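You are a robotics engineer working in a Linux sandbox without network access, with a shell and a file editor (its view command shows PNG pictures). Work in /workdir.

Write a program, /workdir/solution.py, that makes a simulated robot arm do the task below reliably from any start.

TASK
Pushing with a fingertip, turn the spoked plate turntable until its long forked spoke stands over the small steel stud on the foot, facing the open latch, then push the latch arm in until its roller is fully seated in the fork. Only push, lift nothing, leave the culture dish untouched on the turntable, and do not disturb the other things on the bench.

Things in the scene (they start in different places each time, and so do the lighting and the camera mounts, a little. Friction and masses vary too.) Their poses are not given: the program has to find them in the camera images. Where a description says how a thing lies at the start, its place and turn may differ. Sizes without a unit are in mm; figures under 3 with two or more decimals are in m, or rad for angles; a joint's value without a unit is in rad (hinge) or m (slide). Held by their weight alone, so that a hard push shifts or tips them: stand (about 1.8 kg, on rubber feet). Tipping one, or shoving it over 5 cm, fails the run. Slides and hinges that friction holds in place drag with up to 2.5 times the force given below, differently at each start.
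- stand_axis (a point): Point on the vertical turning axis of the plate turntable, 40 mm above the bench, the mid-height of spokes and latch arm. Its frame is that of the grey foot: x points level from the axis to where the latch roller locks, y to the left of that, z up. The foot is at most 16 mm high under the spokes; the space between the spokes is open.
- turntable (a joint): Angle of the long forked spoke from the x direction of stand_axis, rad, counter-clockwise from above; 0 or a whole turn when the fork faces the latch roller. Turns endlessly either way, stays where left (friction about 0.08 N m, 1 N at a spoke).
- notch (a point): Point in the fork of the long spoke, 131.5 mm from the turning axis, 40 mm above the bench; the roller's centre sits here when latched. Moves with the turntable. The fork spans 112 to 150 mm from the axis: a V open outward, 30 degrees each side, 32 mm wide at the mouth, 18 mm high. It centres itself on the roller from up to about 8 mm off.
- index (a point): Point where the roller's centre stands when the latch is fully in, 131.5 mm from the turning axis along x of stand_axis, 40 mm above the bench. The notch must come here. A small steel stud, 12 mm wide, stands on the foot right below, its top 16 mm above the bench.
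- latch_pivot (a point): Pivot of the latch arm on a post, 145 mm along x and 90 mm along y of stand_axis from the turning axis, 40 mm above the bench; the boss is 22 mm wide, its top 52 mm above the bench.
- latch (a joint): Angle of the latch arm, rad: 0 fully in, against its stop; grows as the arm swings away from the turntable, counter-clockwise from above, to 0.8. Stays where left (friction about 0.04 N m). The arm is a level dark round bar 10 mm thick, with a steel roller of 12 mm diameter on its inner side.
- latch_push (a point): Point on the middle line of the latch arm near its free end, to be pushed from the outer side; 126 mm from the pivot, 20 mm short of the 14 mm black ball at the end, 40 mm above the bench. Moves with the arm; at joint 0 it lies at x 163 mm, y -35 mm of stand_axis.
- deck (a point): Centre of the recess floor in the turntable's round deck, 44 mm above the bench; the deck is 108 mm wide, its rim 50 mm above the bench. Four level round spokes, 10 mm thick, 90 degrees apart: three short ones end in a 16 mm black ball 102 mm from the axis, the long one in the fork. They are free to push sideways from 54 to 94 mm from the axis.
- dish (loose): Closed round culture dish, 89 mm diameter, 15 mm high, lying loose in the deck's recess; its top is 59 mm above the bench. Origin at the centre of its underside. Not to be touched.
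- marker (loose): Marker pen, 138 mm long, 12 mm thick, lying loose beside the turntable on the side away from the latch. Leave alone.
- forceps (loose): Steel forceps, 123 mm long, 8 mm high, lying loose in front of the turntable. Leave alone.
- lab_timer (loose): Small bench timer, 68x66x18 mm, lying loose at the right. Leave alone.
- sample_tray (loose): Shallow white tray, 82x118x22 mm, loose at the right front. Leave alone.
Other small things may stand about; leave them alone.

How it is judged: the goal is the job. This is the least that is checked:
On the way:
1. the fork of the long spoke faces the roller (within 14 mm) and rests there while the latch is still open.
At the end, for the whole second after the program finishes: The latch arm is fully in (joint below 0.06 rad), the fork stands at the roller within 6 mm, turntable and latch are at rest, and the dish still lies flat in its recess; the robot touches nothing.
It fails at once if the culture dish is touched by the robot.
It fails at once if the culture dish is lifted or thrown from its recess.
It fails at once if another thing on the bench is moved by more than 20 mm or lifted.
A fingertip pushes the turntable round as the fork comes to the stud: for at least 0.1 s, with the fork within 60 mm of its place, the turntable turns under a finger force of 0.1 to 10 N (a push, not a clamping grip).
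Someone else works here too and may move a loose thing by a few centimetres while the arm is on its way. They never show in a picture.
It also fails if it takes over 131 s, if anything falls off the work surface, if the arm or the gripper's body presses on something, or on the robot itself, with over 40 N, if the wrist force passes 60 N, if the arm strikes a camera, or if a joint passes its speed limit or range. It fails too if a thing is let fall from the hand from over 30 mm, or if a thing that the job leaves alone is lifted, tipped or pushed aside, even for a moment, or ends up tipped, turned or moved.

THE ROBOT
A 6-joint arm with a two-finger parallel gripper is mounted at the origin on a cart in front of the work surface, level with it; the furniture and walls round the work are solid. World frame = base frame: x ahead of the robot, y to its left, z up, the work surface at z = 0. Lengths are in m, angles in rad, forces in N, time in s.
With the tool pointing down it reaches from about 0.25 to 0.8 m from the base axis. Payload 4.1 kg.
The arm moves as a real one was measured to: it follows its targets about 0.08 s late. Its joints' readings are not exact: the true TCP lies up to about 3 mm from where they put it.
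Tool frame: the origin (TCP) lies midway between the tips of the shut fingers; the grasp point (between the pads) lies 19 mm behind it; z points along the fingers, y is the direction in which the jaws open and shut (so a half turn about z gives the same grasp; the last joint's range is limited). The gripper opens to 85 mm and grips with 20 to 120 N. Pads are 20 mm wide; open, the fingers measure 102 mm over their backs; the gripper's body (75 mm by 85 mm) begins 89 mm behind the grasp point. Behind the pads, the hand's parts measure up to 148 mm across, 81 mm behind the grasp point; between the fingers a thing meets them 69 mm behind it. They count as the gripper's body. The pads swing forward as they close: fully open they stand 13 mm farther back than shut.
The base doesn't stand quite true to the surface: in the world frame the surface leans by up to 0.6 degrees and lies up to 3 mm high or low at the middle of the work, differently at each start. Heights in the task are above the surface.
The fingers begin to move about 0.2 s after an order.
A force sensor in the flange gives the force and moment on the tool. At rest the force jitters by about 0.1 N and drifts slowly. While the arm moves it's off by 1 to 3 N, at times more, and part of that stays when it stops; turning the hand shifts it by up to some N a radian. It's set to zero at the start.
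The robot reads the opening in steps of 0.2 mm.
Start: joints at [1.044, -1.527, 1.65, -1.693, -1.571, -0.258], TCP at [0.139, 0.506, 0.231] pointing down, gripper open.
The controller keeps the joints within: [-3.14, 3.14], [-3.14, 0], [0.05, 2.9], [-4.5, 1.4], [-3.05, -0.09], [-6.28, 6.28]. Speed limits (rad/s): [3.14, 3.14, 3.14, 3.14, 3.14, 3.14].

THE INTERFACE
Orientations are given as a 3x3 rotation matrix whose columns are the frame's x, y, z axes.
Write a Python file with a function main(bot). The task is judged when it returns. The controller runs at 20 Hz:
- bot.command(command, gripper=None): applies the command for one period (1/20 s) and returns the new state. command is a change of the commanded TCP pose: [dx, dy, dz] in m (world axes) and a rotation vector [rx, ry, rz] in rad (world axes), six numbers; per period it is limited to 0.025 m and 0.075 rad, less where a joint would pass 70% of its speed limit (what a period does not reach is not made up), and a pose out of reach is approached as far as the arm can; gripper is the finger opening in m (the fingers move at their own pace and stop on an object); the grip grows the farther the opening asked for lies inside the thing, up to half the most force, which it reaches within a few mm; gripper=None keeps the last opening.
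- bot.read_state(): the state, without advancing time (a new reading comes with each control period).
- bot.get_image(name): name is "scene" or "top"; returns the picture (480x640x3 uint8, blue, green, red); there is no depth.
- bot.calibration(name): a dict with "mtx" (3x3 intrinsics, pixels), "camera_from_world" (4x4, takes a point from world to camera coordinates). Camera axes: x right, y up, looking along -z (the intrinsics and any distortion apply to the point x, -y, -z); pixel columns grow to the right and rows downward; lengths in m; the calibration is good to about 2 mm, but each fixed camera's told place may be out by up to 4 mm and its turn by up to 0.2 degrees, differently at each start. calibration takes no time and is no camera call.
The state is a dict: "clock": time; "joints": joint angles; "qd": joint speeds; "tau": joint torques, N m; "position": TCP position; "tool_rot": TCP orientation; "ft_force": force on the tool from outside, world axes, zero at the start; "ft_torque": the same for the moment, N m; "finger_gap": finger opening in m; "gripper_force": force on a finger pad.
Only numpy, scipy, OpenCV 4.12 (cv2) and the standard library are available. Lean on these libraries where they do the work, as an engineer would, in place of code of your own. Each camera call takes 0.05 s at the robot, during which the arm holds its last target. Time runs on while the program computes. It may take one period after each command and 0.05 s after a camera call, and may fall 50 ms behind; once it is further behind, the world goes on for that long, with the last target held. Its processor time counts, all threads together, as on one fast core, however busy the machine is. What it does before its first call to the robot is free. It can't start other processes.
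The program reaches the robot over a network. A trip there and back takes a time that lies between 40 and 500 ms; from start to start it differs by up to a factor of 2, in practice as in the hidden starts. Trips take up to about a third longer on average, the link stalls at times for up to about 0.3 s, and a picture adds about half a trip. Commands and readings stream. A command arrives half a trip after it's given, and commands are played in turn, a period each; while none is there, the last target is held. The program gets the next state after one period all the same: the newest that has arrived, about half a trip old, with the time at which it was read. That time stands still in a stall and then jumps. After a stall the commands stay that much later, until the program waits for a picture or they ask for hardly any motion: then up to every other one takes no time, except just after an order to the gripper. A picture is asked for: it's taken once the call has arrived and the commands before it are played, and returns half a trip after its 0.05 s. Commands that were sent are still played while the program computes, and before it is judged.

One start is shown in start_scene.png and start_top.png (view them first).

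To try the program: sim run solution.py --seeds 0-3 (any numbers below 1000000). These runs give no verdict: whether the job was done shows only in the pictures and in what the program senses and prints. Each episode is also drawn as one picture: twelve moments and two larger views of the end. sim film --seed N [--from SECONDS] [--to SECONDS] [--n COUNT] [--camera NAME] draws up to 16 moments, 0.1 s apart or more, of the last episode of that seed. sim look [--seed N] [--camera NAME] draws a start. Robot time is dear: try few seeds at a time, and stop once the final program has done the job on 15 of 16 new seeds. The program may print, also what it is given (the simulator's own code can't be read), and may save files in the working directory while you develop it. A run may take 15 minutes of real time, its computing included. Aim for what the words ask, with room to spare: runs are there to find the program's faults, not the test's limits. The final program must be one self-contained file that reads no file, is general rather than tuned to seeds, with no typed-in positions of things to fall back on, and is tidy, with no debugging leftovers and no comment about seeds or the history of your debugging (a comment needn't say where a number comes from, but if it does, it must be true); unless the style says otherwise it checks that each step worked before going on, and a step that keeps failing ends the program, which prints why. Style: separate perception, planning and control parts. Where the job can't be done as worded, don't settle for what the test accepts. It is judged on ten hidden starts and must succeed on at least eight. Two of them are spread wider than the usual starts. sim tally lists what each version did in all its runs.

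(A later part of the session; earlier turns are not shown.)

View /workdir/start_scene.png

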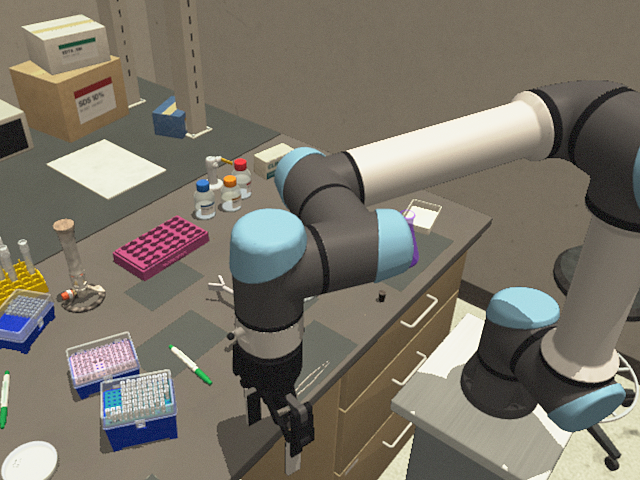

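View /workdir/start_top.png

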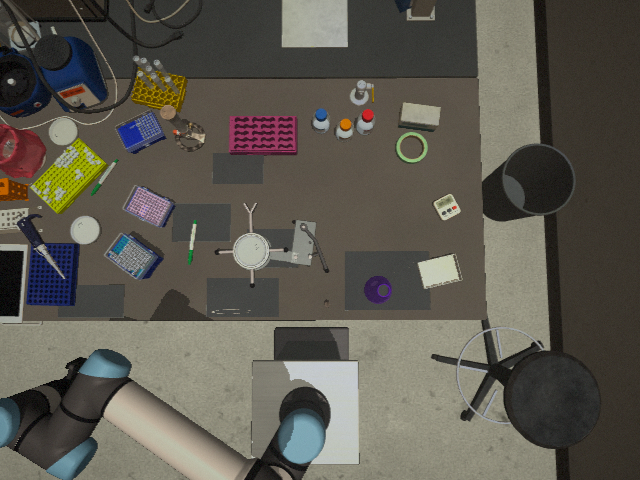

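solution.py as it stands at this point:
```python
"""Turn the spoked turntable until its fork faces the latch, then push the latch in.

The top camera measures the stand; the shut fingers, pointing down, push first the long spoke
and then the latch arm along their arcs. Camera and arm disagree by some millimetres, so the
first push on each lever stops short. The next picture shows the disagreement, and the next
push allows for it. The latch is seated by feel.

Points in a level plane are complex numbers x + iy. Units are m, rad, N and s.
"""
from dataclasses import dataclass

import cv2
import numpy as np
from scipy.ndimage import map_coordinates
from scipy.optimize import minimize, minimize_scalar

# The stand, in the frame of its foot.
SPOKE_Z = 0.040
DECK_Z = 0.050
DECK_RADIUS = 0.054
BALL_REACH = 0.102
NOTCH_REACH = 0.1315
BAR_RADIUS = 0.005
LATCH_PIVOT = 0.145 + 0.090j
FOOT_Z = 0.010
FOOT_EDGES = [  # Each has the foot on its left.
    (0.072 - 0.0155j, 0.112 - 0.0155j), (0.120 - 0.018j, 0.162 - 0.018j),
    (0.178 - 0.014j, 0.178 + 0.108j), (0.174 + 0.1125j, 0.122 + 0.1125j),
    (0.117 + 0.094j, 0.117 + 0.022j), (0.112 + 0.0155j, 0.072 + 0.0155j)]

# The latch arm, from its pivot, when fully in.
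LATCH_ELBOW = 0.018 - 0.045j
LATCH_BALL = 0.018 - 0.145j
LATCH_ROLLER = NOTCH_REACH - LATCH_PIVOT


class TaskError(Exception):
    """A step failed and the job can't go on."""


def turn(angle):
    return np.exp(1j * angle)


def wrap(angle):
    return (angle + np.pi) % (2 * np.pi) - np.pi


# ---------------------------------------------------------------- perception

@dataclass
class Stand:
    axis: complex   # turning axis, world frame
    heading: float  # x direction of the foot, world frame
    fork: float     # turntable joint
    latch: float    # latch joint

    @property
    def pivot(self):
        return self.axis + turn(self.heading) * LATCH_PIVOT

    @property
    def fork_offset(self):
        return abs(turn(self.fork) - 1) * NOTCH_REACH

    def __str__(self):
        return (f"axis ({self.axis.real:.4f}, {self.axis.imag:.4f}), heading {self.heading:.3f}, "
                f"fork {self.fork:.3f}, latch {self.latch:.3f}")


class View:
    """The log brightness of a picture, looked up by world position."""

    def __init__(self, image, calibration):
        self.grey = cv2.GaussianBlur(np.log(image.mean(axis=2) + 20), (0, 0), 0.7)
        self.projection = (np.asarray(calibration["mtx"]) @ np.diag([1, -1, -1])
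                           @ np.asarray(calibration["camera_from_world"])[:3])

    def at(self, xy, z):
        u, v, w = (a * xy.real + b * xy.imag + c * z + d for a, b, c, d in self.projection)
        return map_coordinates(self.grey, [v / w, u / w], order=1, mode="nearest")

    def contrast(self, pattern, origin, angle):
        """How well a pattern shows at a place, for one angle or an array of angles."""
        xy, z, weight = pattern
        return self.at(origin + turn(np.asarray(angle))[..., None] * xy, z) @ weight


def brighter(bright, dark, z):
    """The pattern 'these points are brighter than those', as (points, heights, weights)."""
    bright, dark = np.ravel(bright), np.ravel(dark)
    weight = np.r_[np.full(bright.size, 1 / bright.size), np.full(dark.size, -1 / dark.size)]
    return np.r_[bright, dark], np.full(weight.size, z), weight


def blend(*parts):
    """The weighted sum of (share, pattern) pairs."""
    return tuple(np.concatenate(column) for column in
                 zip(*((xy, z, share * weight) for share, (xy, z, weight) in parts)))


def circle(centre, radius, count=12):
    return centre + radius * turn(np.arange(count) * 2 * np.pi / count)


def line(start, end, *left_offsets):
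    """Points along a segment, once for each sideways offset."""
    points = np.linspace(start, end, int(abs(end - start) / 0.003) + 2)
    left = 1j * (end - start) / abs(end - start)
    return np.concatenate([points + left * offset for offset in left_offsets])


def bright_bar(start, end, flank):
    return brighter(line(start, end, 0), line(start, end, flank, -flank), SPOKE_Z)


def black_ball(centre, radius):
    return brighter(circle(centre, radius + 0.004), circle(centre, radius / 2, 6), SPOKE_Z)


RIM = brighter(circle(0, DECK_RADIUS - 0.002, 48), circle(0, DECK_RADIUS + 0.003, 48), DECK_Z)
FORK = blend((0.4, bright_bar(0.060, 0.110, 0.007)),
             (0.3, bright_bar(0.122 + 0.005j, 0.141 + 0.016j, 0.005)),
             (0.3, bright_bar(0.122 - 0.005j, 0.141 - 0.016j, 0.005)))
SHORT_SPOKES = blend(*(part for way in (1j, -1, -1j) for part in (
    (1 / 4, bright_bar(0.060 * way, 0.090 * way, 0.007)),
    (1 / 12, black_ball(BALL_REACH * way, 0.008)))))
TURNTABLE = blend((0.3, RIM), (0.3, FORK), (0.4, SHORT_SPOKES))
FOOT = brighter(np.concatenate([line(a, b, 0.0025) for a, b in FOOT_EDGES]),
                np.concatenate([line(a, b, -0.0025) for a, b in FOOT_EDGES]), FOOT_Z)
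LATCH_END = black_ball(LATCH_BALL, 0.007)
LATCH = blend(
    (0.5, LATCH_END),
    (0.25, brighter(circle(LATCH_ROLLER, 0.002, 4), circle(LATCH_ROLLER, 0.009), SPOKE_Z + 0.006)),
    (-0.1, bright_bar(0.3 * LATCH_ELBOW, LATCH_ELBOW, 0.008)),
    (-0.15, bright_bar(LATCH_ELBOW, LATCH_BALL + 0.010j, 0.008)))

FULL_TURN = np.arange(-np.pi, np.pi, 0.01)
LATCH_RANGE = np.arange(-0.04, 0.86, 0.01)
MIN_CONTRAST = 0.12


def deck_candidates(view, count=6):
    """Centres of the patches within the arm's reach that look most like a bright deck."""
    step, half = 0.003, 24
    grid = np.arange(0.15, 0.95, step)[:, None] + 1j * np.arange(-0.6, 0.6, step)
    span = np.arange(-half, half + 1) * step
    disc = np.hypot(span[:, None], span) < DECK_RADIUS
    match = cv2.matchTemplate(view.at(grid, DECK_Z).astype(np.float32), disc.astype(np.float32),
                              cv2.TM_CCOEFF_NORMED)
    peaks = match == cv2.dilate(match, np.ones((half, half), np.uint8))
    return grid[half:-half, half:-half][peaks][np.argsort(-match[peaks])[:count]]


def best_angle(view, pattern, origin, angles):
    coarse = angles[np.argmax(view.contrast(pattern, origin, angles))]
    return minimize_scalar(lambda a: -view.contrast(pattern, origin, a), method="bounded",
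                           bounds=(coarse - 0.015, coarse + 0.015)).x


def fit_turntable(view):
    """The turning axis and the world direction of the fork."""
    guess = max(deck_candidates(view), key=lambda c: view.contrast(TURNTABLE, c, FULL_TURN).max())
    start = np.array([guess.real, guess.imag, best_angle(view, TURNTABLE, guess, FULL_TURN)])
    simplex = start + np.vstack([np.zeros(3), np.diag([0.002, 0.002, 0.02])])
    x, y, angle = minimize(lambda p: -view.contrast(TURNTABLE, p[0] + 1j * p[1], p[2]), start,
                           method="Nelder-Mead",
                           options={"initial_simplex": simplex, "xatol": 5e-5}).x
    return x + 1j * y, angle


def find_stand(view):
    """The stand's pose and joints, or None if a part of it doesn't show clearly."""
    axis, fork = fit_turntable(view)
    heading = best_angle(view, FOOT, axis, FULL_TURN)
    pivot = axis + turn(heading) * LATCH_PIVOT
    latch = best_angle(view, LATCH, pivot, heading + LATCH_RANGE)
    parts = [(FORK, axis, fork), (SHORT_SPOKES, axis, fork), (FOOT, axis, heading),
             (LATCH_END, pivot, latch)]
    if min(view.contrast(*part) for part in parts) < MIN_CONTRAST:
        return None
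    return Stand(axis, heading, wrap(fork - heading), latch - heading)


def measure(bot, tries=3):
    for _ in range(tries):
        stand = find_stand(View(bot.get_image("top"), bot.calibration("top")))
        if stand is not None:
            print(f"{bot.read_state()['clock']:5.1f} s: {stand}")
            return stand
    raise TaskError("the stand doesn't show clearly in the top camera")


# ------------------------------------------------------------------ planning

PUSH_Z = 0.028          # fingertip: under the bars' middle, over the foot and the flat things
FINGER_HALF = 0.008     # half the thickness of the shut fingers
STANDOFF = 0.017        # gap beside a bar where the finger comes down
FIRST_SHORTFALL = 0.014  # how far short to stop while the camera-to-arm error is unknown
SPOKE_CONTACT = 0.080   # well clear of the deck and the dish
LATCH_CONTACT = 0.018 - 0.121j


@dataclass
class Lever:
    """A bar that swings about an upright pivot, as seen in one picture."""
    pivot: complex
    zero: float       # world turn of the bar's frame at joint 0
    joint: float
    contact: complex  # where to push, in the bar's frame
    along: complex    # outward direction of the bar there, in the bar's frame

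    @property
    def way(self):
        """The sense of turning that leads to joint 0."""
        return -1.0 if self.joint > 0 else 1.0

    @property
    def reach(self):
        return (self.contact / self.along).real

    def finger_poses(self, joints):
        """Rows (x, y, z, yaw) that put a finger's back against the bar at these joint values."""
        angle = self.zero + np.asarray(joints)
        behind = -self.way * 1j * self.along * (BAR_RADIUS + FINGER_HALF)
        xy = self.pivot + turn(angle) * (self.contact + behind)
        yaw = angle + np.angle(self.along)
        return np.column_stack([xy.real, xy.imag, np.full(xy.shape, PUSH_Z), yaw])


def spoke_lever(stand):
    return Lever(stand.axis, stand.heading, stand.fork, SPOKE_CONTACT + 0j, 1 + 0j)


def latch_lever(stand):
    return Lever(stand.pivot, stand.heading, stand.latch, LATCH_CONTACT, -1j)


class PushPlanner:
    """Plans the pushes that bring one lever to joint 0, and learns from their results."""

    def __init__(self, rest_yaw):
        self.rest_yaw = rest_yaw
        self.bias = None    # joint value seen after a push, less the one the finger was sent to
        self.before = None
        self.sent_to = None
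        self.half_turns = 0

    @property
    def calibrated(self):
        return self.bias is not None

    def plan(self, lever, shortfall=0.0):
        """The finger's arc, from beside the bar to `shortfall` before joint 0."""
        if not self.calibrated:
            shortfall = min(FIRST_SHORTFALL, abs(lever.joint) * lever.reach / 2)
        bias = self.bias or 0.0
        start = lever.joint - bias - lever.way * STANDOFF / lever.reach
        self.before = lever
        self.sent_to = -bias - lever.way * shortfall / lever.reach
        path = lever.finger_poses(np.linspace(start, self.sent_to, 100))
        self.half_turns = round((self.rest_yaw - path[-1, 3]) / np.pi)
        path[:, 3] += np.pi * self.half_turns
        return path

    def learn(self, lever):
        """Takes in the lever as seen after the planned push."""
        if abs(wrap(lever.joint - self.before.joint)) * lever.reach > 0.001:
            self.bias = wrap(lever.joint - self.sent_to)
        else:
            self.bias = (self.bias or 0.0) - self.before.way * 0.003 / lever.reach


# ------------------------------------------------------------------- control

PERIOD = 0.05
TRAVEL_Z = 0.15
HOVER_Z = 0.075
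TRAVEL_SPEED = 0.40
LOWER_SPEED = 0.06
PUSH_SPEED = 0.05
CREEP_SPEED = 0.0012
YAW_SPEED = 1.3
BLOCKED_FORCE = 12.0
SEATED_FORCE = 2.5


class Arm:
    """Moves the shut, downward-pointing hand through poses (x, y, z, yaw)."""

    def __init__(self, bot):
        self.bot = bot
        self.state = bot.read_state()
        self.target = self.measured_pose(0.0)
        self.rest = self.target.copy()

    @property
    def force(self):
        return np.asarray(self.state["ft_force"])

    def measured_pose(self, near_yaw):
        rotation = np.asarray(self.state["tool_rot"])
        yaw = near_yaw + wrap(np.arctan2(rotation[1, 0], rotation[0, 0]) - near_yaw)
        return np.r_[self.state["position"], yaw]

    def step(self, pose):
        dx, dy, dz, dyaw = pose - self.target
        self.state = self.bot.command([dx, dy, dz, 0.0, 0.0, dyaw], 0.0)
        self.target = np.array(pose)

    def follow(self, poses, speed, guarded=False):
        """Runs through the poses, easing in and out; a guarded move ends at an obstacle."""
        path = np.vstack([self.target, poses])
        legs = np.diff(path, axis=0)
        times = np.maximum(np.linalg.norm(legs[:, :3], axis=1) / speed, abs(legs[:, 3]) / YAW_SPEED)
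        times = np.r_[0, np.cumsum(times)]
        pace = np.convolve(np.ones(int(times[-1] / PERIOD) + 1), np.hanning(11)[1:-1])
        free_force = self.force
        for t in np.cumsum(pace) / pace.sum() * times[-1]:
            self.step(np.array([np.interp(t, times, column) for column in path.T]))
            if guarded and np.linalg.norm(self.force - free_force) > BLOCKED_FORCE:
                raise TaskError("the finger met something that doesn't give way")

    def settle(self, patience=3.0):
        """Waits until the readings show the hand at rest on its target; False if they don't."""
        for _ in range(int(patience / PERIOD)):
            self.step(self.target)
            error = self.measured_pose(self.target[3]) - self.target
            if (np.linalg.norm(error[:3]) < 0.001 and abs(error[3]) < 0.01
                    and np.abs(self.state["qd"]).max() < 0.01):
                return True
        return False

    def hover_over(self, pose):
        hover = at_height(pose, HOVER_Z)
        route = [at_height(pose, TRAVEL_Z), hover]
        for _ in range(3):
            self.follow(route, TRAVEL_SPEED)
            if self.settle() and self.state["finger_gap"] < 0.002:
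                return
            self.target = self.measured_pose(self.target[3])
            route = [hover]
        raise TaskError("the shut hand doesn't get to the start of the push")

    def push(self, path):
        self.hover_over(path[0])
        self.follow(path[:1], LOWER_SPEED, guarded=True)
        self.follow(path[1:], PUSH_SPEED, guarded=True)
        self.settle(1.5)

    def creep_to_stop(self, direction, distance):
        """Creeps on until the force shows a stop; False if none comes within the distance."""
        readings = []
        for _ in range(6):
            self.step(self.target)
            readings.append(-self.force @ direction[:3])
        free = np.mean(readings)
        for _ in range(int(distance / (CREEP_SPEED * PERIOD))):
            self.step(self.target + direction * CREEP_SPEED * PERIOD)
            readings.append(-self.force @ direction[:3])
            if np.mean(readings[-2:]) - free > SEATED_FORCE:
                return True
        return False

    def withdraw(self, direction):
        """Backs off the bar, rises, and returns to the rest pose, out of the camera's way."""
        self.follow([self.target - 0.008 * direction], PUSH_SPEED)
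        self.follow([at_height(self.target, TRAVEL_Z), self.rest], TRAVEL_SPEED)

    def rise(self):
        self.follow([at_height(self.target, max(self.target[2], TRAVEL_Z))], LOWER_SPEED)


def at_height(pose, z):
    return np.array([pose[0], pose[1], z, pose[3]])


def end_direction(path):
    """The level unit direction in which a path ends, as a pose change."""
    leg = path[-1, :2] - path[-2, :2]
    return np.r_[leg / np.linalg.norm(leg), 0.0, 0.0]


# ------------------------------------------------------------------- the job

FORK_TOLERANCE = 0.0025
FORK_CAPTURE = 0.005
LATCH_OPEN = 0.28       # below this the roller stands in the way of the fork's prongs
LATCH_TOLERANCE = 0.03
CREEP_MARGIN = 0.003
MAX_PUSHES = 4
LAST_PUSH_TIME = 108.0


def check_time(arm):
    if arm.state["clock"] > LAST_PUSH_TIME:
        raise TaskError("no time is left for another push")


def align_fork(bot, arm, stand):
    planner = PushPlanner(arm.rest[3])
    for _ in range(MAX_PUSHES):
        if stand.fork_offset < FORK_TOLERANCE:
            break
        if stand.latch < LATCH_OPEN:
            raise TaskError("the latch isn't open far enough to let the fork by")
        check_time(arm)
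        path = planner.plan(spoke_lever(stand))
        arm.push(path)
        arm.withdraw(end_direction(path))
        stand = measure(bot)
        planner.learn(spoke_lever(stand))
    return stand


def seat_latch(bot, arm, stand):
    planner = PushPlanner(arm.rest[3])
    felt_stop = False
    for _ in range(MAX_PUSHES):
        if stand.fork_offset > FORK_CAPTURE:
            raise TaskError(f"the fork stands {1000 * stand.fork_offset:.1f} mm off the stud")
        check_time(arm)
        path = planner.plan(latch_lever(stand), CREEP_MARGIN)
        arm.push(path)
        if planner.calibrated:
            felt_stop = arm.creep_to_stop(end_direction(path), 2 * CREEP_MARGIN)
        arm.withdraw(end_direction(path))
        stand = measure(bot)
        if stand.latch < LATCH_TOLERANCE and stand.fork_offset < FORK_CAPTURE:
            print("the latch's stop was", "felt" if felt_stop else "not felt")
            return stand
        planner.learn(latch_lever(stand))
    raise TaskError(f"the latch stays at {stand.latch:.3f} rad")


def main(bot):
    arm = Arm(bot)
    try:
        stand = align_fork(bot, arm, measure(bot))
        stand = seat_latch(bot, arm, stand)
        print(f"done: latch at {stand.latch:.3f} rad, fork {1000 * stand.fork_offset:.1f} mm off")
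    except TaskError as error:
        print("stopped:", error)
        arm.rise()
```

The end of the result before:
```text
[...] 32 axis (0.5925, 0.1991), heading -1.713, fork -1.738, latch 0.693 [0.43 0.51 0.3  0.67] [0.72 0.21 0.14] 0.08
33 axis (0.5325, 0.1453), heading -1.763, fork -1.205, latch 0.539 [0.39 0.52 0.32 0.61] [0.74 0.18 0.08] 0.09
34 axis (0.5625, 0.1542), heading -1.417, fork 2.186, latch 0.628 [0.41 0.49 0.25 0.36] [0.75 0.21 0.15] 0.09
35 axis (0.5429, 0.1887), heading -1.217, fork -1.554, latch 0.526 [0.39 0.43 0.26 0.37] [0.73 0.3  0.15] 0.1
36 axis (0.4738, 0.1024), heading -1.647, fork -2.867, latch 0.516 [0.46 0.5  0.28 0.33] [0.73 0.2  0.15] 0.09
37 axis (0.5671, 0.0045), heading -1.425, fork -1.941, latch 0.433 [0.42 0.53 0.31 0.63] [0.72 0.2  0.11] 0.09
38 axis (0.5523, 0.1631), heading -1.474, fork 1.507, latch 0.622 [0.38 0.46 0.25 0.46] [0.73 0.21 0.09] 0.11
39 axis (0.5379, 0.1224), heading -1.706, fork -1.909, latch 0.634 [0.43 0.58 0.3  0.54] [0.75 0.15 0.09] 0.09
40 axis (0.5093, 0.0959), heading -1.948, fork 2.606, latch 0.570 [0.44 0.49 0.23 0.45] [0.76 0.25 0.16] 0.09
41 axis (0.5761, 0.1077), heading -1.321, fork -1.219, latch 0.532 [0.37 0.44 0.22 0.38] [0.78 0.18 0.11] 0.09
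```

```bash
cd /workdir; sed -i 's/^MIN_CONTRAST = 0.12/MIN_CONTRAST = 0.09/' solution.py; cat > dev/wrap.py <<'E'

_main=main
def main(bot):
    import pickle,os
    log=[];ims=[]
    class B:
        def command(s,c,g=None):
            st=bot.command(c,g); log.append(np.r_[st['clock'],st['position'],st['ft_force'],c[:3],st['joints']]); return st
        def get_image(s,n):
            i=bot.get_image(n); ims.append(i); return i
        read_state=staticmethod(bot.read_state); calibration=staticmethod(bot.calibration)
    ol=PushPlanner.learn
    def learn(s,l): ol(s,l); print('   bias mm (+ = went further)',round(1000*s.bias*l.reach*s.before.way,1))
    PushPlanner.learn=learn
    _main(B())
    tag=str(int(ims[0].astype(int).sum()%100000)); print('tag',tag)
    pickle.dump((np.array(log),ims,bot.calibration('top')),open(f'dev/log_{tag}.pkl','wb'))
E
cat solution.py dev/wrap.py > dev/logged.py; sim run dev/logged.py --seeds 0-1
```

```text
seed 0: ran (11.27 s, 0.14 s of it while the program computed)
  peaks (forces smoothed over 0.04 s; joint_speed as a share of its limit): {'wrist_N': 4.17, 'joint_speed': 0.32}
  printed:
      0.4 s: axis (0.5921, 0.1037), heading -1.964, fork -2.627, latch 0.567
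    stopped: the finger met something that doesn't give way
    tag 55763
seed 1: ran (47.64 s, 0.6 s of it while the program computed)
  peaks (forces smoothed over 0.04 s; joint_speed as a share of its limit): {'wrist_N': 5.64, 'joint_speed': 0.43}
  printed:
      0.6 s: axis (0.5341, 0.0529), heading -1.218, fork -1.071, latch 0.635
     11.1 s: axis (0.5340, 0.0527), heading -1.218, fork -0.194, latch 0.636
       bias mm (+ = went further) -1.5
     20.8 s: axis (0.5341, 0.0529), heading -1.217, fork 0.009, latch 0.633
       bias mm (+ = went further) -0.8
     32.2 s: axis (0.5340, 0.0530), heading -1.218, fork 0.008, latch 0.085
       bias mm (+ = went further) 3.7
     46.1 s: axis (0.5340, 0.0530), heading -1.219, fork 0.009, latch 0.000
    the latch's stop was felt
    done: latch at 0.000 rad, fork 1.1 mm off
    tag 7551
seed 0 drawn, picture: /workdir/pics/film_3_0.png
seed 1 drawn, picture: /workdir/pics/film_3_1.png
2 run
```

```bash
cd /workdir; cat > dev/plot.py <<'E'
import pickle,sys,numpy as np,cv2
rows=[]
for tag in sys.argv[1:]:
    L,ims,cal=pickle.load(open(f'dev/log_{tag}.pkl','rb'))
    im=np.full((300,1800,3),255,'u1'); X=L[:,0]/L[-1,0]*1790
    for f in range(-10,11,2): cv2.line(im,(0,150-f*14),(1800,150-f*14),(220,)*3)
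    for k,c in zip((4,5,6),((0,0,255),(0,160,0),(255,0,0))): cv2.polylines(im,[np.c_[X,150-14*L[:,k]].astype('i4')],False,c)
    cv2.polylines(im,[np.c_[X,299-1000*L[:,3]].astype('i4')],False,(0,0,0))
    for t in range(0,int(L[-1,0]),2): cv2.putText(im,str(t),(int(t/L[-1,0]*1790),12),0,.4,(0,0,0))
    rows.append(im)
cv2.imwrite('z.png',np.vstack(rows))
E
python3 dev/plot.py 55763 7551; python3 -c "
import pickle,numpy as np
np.set_printoptions(precision=4,suppress=True,linewidth=160)
L=pickle.load(open('dev/log_55763.pkl','rb'))[0]; k=np.linalg.norm(L[:,4:7],axis=1).argmax(); print(L[k-8:k+8,:7])"
```

View /workdir/z.png

View /workdir/pics/film_3_1.png

```text
[[  2.9167   0.5177   0.2472   0.1664   5.5918 -19.6598  -0.8503]
 [  2.9667   0.5279   0.2402   0.1646   3.928  -19.4765   0.7735]
 [  3.05     0.5449   0.2285   0.1616   2.3361 -22.9433   0.9704]
 [  3.1167   0.5586   0.2191   0.1593   1.9891 -21.2025  -1.2037]
 [  3.1667   0.5688   0.2121   0.1575  -0.2902 -21.55    -1.6866]
 [  3.1917   0.5739   0.2086   0.1566  -0.114  -23.0539   0.4452]
 [  3.2417   0.5842   0.2016   0.1549   0.1647 -22.6868   0.3615]
 [  3.2917   0.5944   0.1946   0.1531  -0.9476 -22.4053  -0.9983]
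 [  3.3667   0.6083   0.1854   0.1472  -0.0634 -25.7004   3.9041]
 [  3.4167   0.6121   0.1828   0.1345  -2.7296 -23.7041   2.77  ]
 [  3.4167   0.6121   0.1828   0.1345  -2.7296 -23.7041   2.77  ]
 [  3.4667   0.6127   0.1821   0.1181  -2.551  -21.9392  -0.5561]
 [  3.5167   0.6124   0.182    0.1029  -1.5613 -21.3434  -2.9734]
 [  3.6167   0.6118   0.182    0.0829  -3.0892 -23.0439  -3.3457]
 [  3.6333   0.6119   0.182    0.0811  -3.1248 -22.8323  -3.3529]
 [  3.675    0.6119   0.1821   0.0777  -3.2875 -21.9529  -1.333 ]]
```

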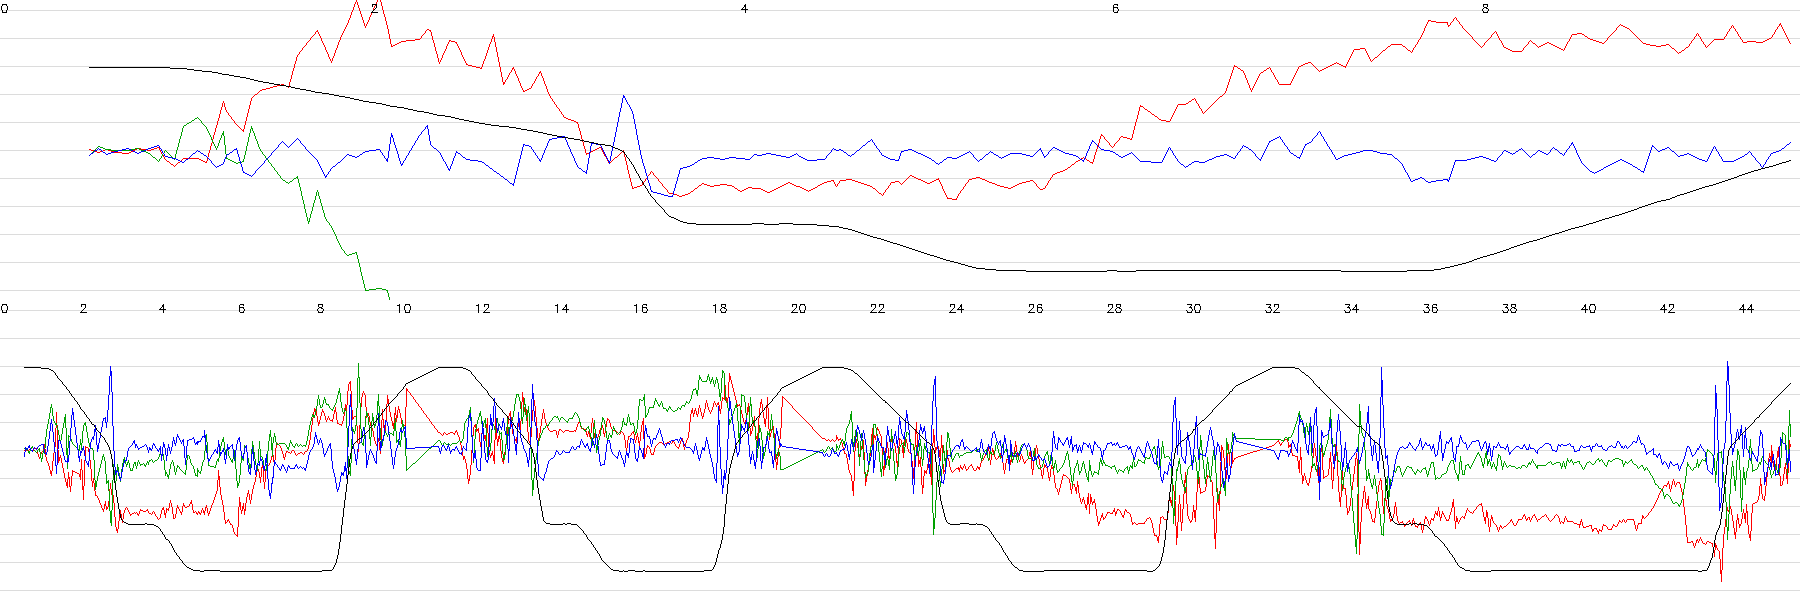

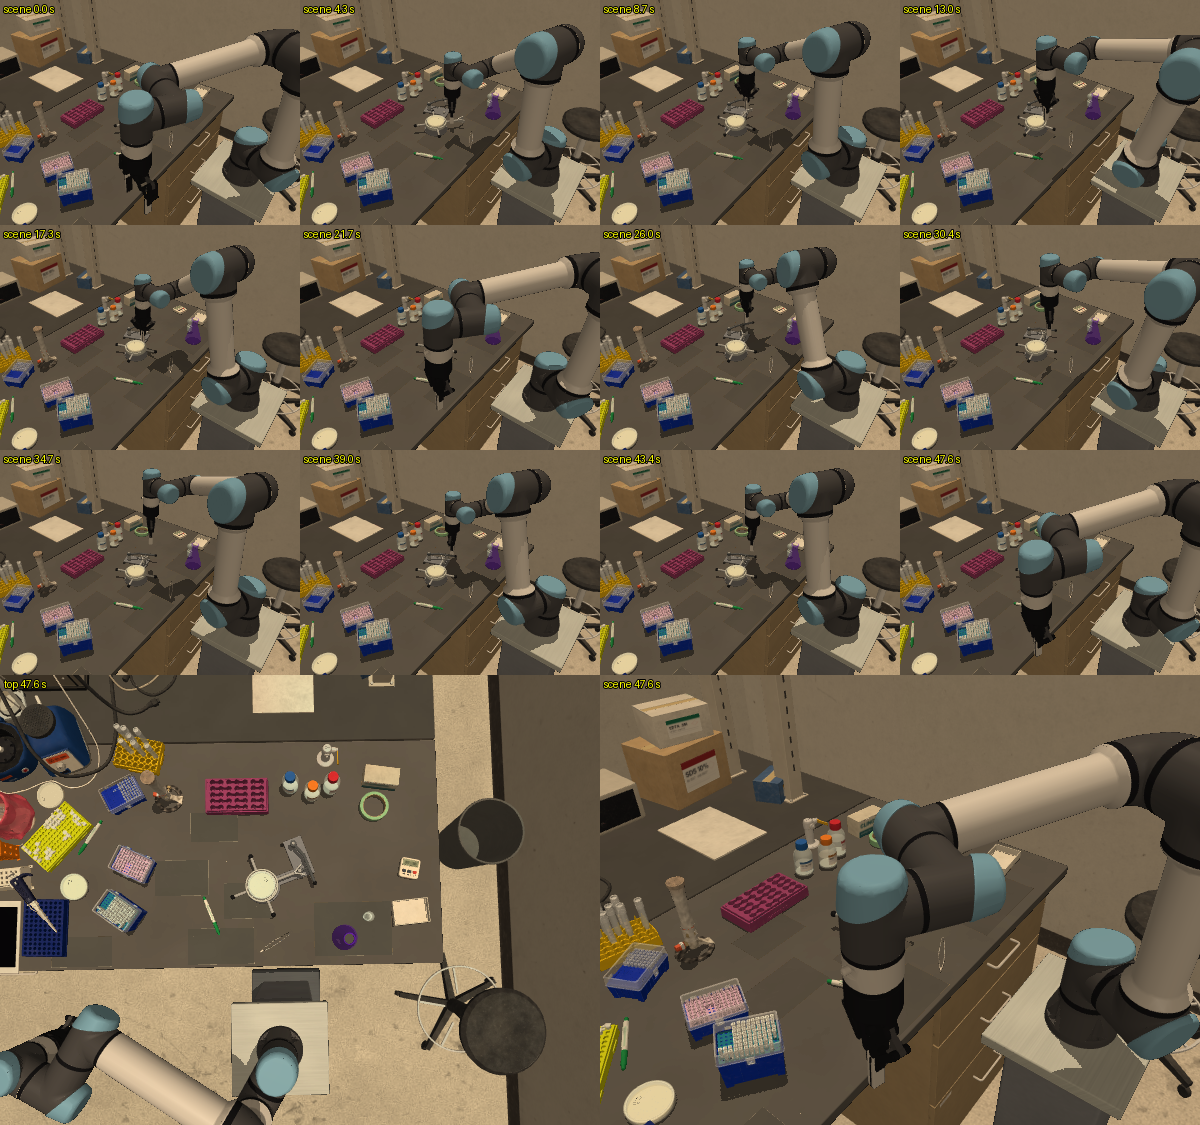

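```bash
cd /workdir; python3 - <<'E'
s=open('solution.py').read()
s=s.replace('''        """Runs through the poses, easing in and out; a guarded move ends at an obstacle."""
''','''        """Runs through the poses, easing in and out; a guarded move ends at an obstacle.

        The force reading drifts as the hand turns, so only a sudden change counts as an obstacle.
        """
''')
s=s.replace("        free_force = self.force\n","        recent = deque([self.force], maxlen=8)\n")
s=s.replace("            if guarded and np.linalg.norm(self.force - free_force) > BLOCKED_FORCE:","            recent.append(self.force)\n            if guarded and np.linalg.norm(recent[-1] - recent[0]) > BLOCKED_FORCE:")
s=s.replace("BLOCKED_FORCE = 12.0","BLOCKED_FORCE = 15.0")
s=s.replace("from dataclasses","from collections import deque\nfrom dataclasses")
s=s.replace('''        hover = at_height(pose, HOVER_Z)
        route = [at_height(pose, TRAVEL_Z), hover]
        for _ in range(3):
            self.follow(route, TRAVEL_SPEED)
''','''        self.follow([at_height(pose, TRAVEL_Z)], TRAVEL_SPEED)
        for _ in range(3):
            self.follow([at_height(pose, HOVER_Z)], LIFT_SPEED)
''').replace("            route = [hover]\n","")
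s=s.replace('''        self.follow([at_height(self.target, TRAVEL_Z), self.rest], TRAVEL_SPEED)
''','''        self.rise()
        self.follow([self.rest], TRAVEL_SPEED)
''').replace("TRAVEL_Z))], LOWER_SPEED)","TRAVEL_Z))], LIFT_SPEED)").replace("LOWER_SPEED = 0.06","LIFT_SPEED = 0.15\nLOWER_SPEED = 0.06")
s=s.replace("        self.half_turns = 0\n","").replace('''        self.half_turns = round((self.rest_yaw - path[-1, 3]) / np.pi)
        path[:, 3] += np.pi * self.half_turns
''','''        path[:, 3] += np.pi * round((self.rest_yaw - path[:, 3].mean()) / np.pi)
''')
open('solution.py','w').write(s)
import pickle,numpy as np,cv2
np.set_printoptions(precision=4,suppress=True,linewidth=160)
L,ims,cal=pickle.load(open('dev/log_7551.pkl','rb')); print(L[(L[:,0]>41)&(L[:,0]<43),:10]*[1,1e3,1e3,1e3,1,1,1,1e3,1e3,1e3])
cv2.imwrite('z.png',np.hstack([cv2.resize(i[165:265,245:365],None,fx=5,fy=5,interpolation=2) for i in ims[2:]]))
E
cat solution.py dev/wrap.py > dev/logged.py; sim run dev/logged.py --seeds 0,10,20,23 || sim run dev/logged.py --seeds 0
```

View /workdir/z.png

```text
[[  41.025   568.4075 -126.5831   28.0593   -5.206    -0.7315    0.1511   -0.0368    0.0474    0.    ]
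 [  41.0667  568.3668 -126.5407   28.0609   -5.0871   -0.7203    0.2653   -0.0368    0.0474    0.    ]
 [  41.0667  568.3668 -126.5407   28.0609   -5.0871   -0.7203    0.2653   -0.0368    0.0474    0.    ]
 [  41.0833  568.3493 -126.5095   28.0602   -4.9783   -1.1463    0.136    -0.0368    0.0474    0.    ]
 [  41.1333  568.3031 -126.4418   28.0585   -5.1584   -0.8207    0.2991   -0.0368    0.0474    0.    ]
 [  41.1833  568.2621 -126.3842   28.0589   -4.9687   -0.9835    0.1095   -0.0368    0.0474    0.    ]
 [  41.2917  568.1779 -126.2713   28.0555   -4.9818   -0.7092    0.4088   -0.0368    0.0474    0.    ]
 [  41.3417  568.1443 -126.2365   28.0535   -4.9705   -0.9428    0.62     -0.0368    0.0474    0.    ]
 [  41.4167  568.0621 -126.1439   28.0525   -5.7288   -1.0744    0.5533   -0.0368    0.0474    0.    ]
 [  41.4583  568.0483 -126.096    28.0716   -5.2502   -1.3142    1.0654   -0.0368    0.0474    0.    ]
 [  41.4583  568.0483 -126.096    28.0716   -5.2502   -1.3142    1.0654   -0.0368    0.0474    0.    ]
 [  41.5333  568.0164 -126.0545   28.08     -5.2757   -1.0941    0.3859   -0.0368    0.0474    0.    ]
 [  41.5333  568.0164 -126.0545   28.08     -5.2757   -1.0941    0.3859   -0.0368    0.0474    0.    ]
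 [  41.5583  568.0066 -126.0463   28.0867   -4.7108   -1.0804    0.4575   -0.0368    0.0474    0.    ]
 [  41.6083  567.9903 -126.0158   28.0934   -4.8582   -1.4686    0.3066   -0.0368    0.0474    0.    ]
 [  41.6583  567.9748 -125.9938   28.1105   -4.7767   -1.2824   -0.3082   -0.0368    0.0474    0.    ]
 [  41.8333  567.9193 -125.9073   28.1293   -4.1282   -2.0064    0.1032   -0.0368    0.0474    0.    ]
 [  41.85    567.9055 -125.9013   28.1319   -4.0271   -2.0308   -0.2954   -0.0368    0.0474    0.    ]
 [  41.9     567.8885 -125.8595   28.1448   -3.8463   -2.4852   -0.2947   -0.0368    0.0474    0.    ]
 [  41.95    567.8638 -125.8366   28.1562   -3.526    -2.51     -0.5474   -0.0368    0.0474    0.    ]
 [  42.      567.8416 -125.8155   28.1658   -3.1386   -2.7849   -0.2441   -0.0368    0.0474    0.    ]
 [  42.0667  567.8117 -125.775    28.1683   -2.8485   -2.8165   -1.0005   -0.0368    0.0474    0.    ]
 [  42.1167  567.7983 -125.7459   28.1886   -2.5065   -3.4361   -0.79      0.0234   -0.0302    0.    ]
 [  42.1667  567.7764 -125.7168   28.1846   -2.619    -3.2076   -0.9923    0.1081   -0.1394    0.    ]
 [  42.2167  567.757  -125.6889   28.1845   -2.2725   -3.2401   -1.316     0.2686   -0.3462    0.    ]
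 [  42.2667  567.734  -125.66     28.19     -2.9622   -3.4247   -0.8039    0.4904   -0.6321    0.    ]
 [  42.3167  567.6859 -125.6333   28.1773   -2.3379   -3.691    -1.048     0.7121   -0.918     0.    ]
 [  42.3583  567.6833 -125.6286   28.1959   -2.1297   -3.7958   -1.13      0.8492   -1.0946    0.    ]
 [  42.4083  567.6781 -125.6158   28.2106   -2.6141   -3.7313   -1.0207    0.8492   -1.0946    0.    ]
 [  42.4583  567.6106 -125.5839   28.1951   -2.3165   -3.8558   -0.9694    0.7121   -0.918     0.    ]
 [  42.4917  567.5996 -125.5559   28.1971   -2.2966   -4.0169   -1.4328    0.4904   -0.6321    0.    ]
 [  42.5417  567.5419 -125.5294   28.1917   -2.79     -3.7815   -1.0392    0.2686   -0.3462    0.    ]
 [  42.5917  567.571  -125.5887   28.2005   -3.1711   -3.4491   -0.9789    0.1081   -0.1394    0.    ]
 [  42.6583  567.7064 -125.8146   28.1575   -4.8958   -2.1449   -0.3392    0.0234   -0.0302    0.    ]
 [  42.7083  567.9391 -126.124    28.078    -6.5759   -0.8947    0.2566    0.        0.        0.3806]
 [  42.7583  568.4434 -126.7028   28.0211   -6.5841   -1.208     0.1521    0.        0.        1.7575]
 [  42.825   569.4581 -127.9828   28.0134   -6.5289   -1.4865   -0.4464    0.        0.        4.366 ]
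 [  42.875   570.2765 -129.0265   28.0255   -6.9569   -1.2802   -0.3186    0.        0.        7.9708]
 [  42.925   570.986  -129.951    28.0202   -6.5287   -1.1907   -0.1039    0.        0.       11.9562]
 [  42.95    571.2728 -130.3273   28.0019   -6.3789   -0.6438    0.0959    0.        0.       15.561 ]
 [  42.95    571.2728 -130.3273   28.0019   -6.3789   -0.6438    0.0959    0.        0.       18.1695]
 [  42.9917  571.6284 -130.8064   27.9999   -6.578    -1.2418    0.0521    0.        0.       19.5464]]
seed 0: ran (51.44 s, 0.61 s of it while the program computed)
  peaks (forces smoothed over 0.04 s; joint_speed as a share of its limit): {'wrist_N': 4.99, 'joint_speed': 0.61}
  printed:
      0.4 s: axis (0.5921, 0.1037), heading -1.964, fork -2.627, latch 0.567
     15.1 s: axis (0.5920, 0.1041), heading -1.963, fork -0.132, latch 0.566
       bias mm (+ = went further) 3.4
     25.6 s: axis (0.5922, 0.1041), heading -1.965, fork 0.007, latch 0.573
       bias mm (+ = went further) 4.0
     37.8 s: axis (0.5922, 0.1041), heading -1.965, fork 0.007, latch 0.123
       bias mm (+ = went further) -0.8
     50.0 s: axis (0.5922, 0.1041), heading -1.967, fork 0.008, latch 0.020
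    the latch's stop was felt
    done: latch at 0.020 rad, fork 1.1 mm off
    tag 55763
seed 10: ran (58.23 s, 0.58 s of it while the program computed)
  peaks (forces smoothed over 0.04 s; joint_speed as a share of its limit): {'wrist_N': 6.0, 'joint_speed': 0.68}
  printed:
      0.6 s: axis (0.4845, -0.0368), heading -1.857, fork -3.060, latch 0.536
     16.9 s: axis (0.4843, -0.0366), heading -1.856, fork -0.179, latch 0.538
       bias mm (+ = went further) -0.3
     28.2 s: axis (0.4845, -0.0367), heading -1.855, fork 0.004, latch 0.532
       bias mm (+ = went further) -0.0
     40.6 s: axis (0.4845, -0.0367), heading -1.854, fork 0.003, latch 0.110
       bias mm (+ = went further) 0.7
     56.7 s: axis (0.4845, -0.0364), heading -1.855, fork 0.003, latch -0.000
    the latch's stop was felt
    done: latch at -0.000 rad, fork 0.4 mm off
    tag 42706
seed 20: ran (53.01 s, 0.55 s of it while the program computed)
  peaks (forces smoothed over 0.04 s; joint_speed as a share of its limit): {'wrist_N': 4.53, 'joint_speed': 0.35}
  printed:
      0.4 s: axis (0.5601, 0.1267), heading -1.555, fork -2.234, latch 0.604
     14.1 s: axis (0.5601, 0.1269), heading -1.557, fork -0.175, latch 0.608
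       bias mm (+ = went further) -0.0
     24.4 s: axis (0.5599, 0.1271), heading -1.554, fork -0.016, latch 0.607
       bias mm (+ = went further) -1.3
     36.4 s: axis (0.5600, 0.1271), heading -1.556, fork -0.013, latch 0.162
       bias mm (+ = went further) -5.5
     51.6 s: axis (0.5602, 0.1270), heading -1.555, fork 0.001, latch -0.002
    the latch's stop was felt
    done: latch at -0.002 rad, fork 0.1 mm off
    tag 5021
seed 23: ran (48.94 s, 0.57 s of it while the program computed)
  peaks (forces smoothed over 0.04 s; joint_speed as a share of its limit): {'wrist_N': 5.53, 'joint_speed': 0.33}
  printed:
      0.4 s: axis (0.6160, 0.0970), heading -1.888, fork -1.172, latch 0.472
     12.3 s: axis (0.6161, 0.0971), heading -1.889, fork -0.136, latch 0.474
       bias mm (+ = went further) 3.1
     22.9 s: axis (0.6161, 0.0972), heading -1.889, fork 0.000, latch 0.474
       bias mm (+ = went further) 3.2
     34.5 s: axis (0.6161, 0.0971), heading -1.891, fork 0.002, latch 0.145
       bias mm (+ = went further) -3.5
     47.5 s: axis (0.6160, 0.0971), heading -1.890, fork 0.002, latch 0.019
    the latch's stop was felt
    done: latch at 0.019 rad, fork 0.3 mm off
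    tag 72501
seed 0 drawn, picture: /workdir/pics/film_7_0.png
seed 10 drawn, picture: /workdir/pics/film_7_10.png
seed 20 drawn, picture: /workdir/pics/film_7_20.png
seed 23 drawn, picture: /workdir/pics/film_7_23.png
4 run
```

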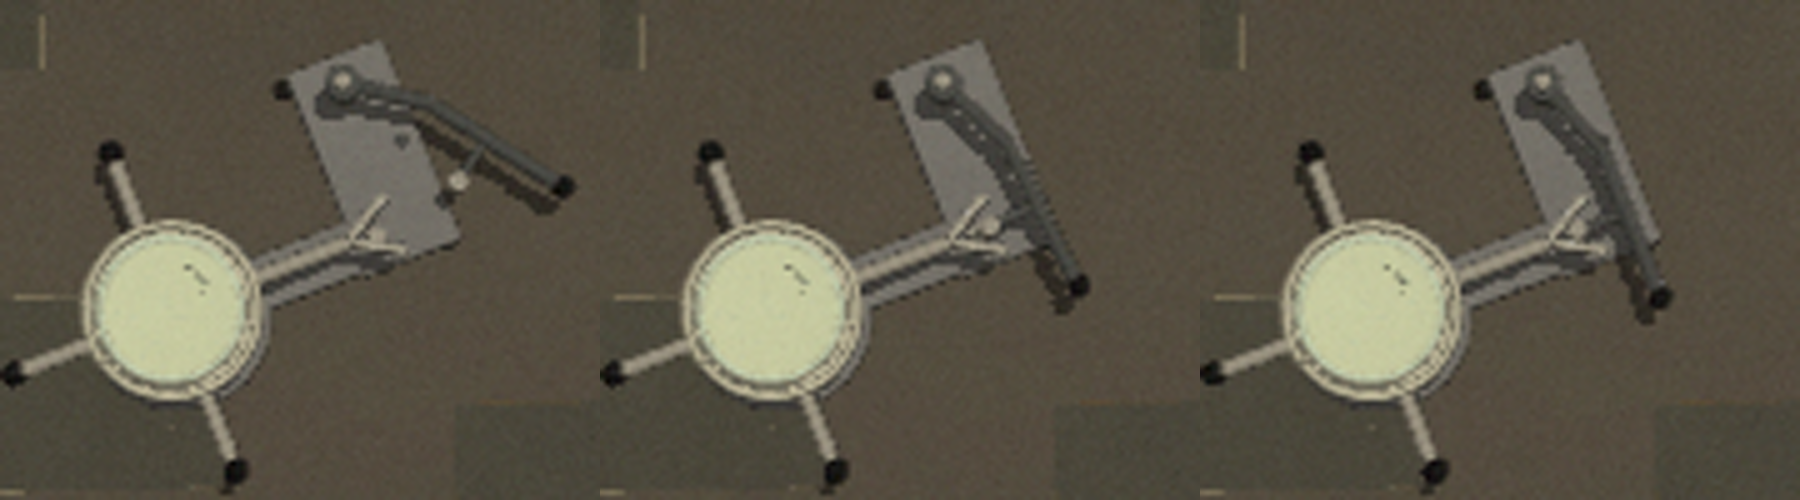

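```bash
cd /workdir; cat > dev/creep.py <<'E'
import pickle,sys,numpy as np,cv2
np.set_printoptions(precision=1,suppress=True,linewidth=200)
sys.path.insert(0,'.')
out=[]
for tag in sys.argv[1:]:
    L,ims,cal=pickle.load(open(f'dev/log_{tag}.pkl','rb'))
    n=np.linalg.norm(L[:,7:10],axis=1); k=np.where(abs(n-6e-5)<1e-9)[0]
    d=L[k[-1],7:10]/6e-5; f=-L[k[0]-6:k[-1]+25,4:7]@d
    print(tag,'creep mm',round(len(k)*.06,2)); print((f-f[:6].mean())[::2])
    from solution import *
    v=View(ims[-1],cal); s=find_stand(v)
    G=np.arange(-200,200)[None]*.0004-1j*np.arange(-250,250)[:,None]*.0004+.14+.02j
    p=s.axis+turn(s.heading)*G; u,w,h=(a*p.real+b*p.imag+c*.04+e for a,b,c,e in v.projection)
    r=cv2.convertScaleAbs(cv2.remap(ims[-1],(u/h).astype('f4'),(w/h).astype('f4'),2),alpha=1.5)
    for q,R in((LATCH_PIVOT+LATCH_BALL,7),(.1315+0j,6),(LATCH_PIVOT,11)): q=(q-.14-.02j)/.0004; cv2.circle(r,(int(200+q.real),int(250-q.imag)),int(R/.4),(0,0,255))
    out.append(r)
cv2.imwrite('z.png',np.hstack(out))
E
python3 dev/creep.py 55763 72501 42706 5021
```

View /workdir/z.png

```text
55763 creep mm 1.32
[-0.2  0.2 -0.1  0.4  0.3 -0.  -0.1 -0.   0.3  0.4  0.9  1.5  2.   2.6  3.3  3.4  3.7  4.1  4.   1.2 -0.9 -0.7 -0.7 -1.1 -1.7 -1.2]
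72501 creep mm 1.74
[-0.2  0.3 -0.   0.1  0.   0.  -0.1  0.3  0.4  1.1  1.   1.5  1.2  1.1  1.1  1.9  2.3  2.6  3.2  4.   3.7  3.9 -0.4 -0.8 -1.6 -1.  -0.9 -0.9 -1.6 -0.2]
42706 creep mm 4.86
[-0.1 -0.1 -0.1  0.2 -0.2  0.1  0.3  0.2  0.7 -0.  -0.1 -0.   0.2  0.1  0.5  0.5  0.6  0.3  0.6  0.5  0.5  0.4  0.4  0.9  0.3  0.4  0.1  0.6  0.2  0.5  0.4 -0.2 -0.1  0.2  0.1  0.5  0.7  0.7  1.4
  1.4  2.6  2.3  2.2  3.2  4.2  4.5  5.2  5.2  5.2  4.4  2.8 -0.6 -0.7 -0.9 -0.9 -1. ]
5021 creep mm 4.68
[-0.2 -0.  -0.2  0.1  0.  -0.3  0.3  0.8  1.1  1.2  1.   0.8  0.9  1.5  1.8  1.5  1.6  1.4  1.5  1.6  1.8  1.4  1.9  1.9  1.6  2.6  1.9  1.8  1.8  2.   2.3  2.3  1.9  1.5  1.6  2.1  2.   2.3  2.4
  1.8  2.5  2.3  3.1  4.1  4.5  4.3  2.4 -0.2 -1.3 -0.5 -0.7 -0.2 -0.   0.2]
```

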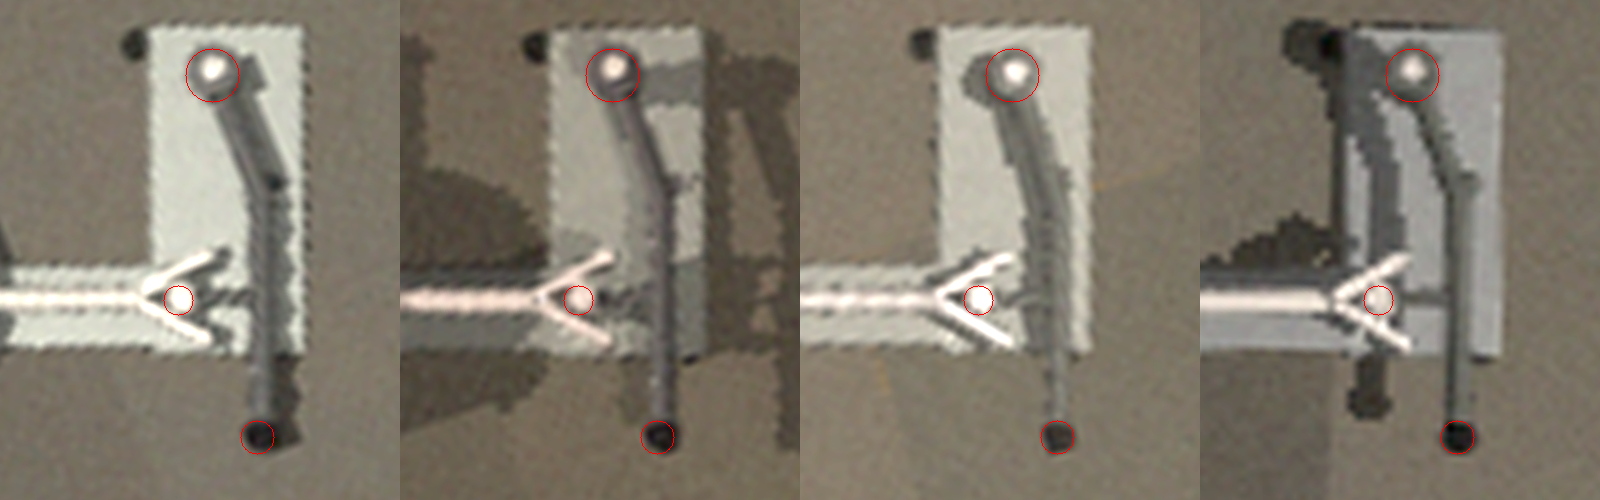

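```bash
cd /workdir; cat > dev/lat.py <<'E'
import pickle,sys,glob; sys.path.insert(0,'.')
from solution import *
ROL=brighter(circle(LATCH_ROLLER, 0.002, 4), circle(LATCH_ROLLER, 0.009), SPOKE_Z + 0.006)
def core(r): 
    p=np.r_[LATCH_BALL,circle(LATCH_BALL,r,6)]; return p,np.full(7,.04),np.full(7,-1/7)
C={'all':LATCH,'ball':LATCH_END,'core3':core(.003),'core1':core(.0015),'rol':ROL,'core+rol':blend((.6,core(.003)),(.4,ROL)),'ball+rol':blend((.5,LATCH_END),(.5,ROL))}
print(list(C))
for f in sorted(glob.glob('dev/log_*.pkl')):
    L,ims,cal=pickle.load(open(f,'rb')); v=View(ims[-1],cal); s=find_stand(v)
    print(f,np.round([best_angle(v,p,s.pivot,s.heading+s.latch+np.arange(-.04,.04,.005))-s.heading for p in C.values()],3),round(s.fork,3))
E
python3 dev/lat.py
```

```text
['all', 'ball', 'core3', 'core1', 'rol', 'core+rol', 'ball+rol']
dev/log_42706.pkl [-0.    -0.002 -0.004 -0.004  0.012  0.001  0.002] 0.003
dev/log_5021.pkl [-0.002 -0.002 -0.005 -0.005  0.008  0.005  0.003] 0.001
dev/log_55763.pkl [0.02  0.02  0.023 0.033 0.013 0.022 0.019] 0.008
dev/log_72501.pkl [0.019 0.017 0.018 0.02  0.018 0.018 0.018] 0.002
dev/log_7551.pkl [ 0.    -0.    -0.01  -0.013  0.008 -0.008  0.004] 0.009
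```

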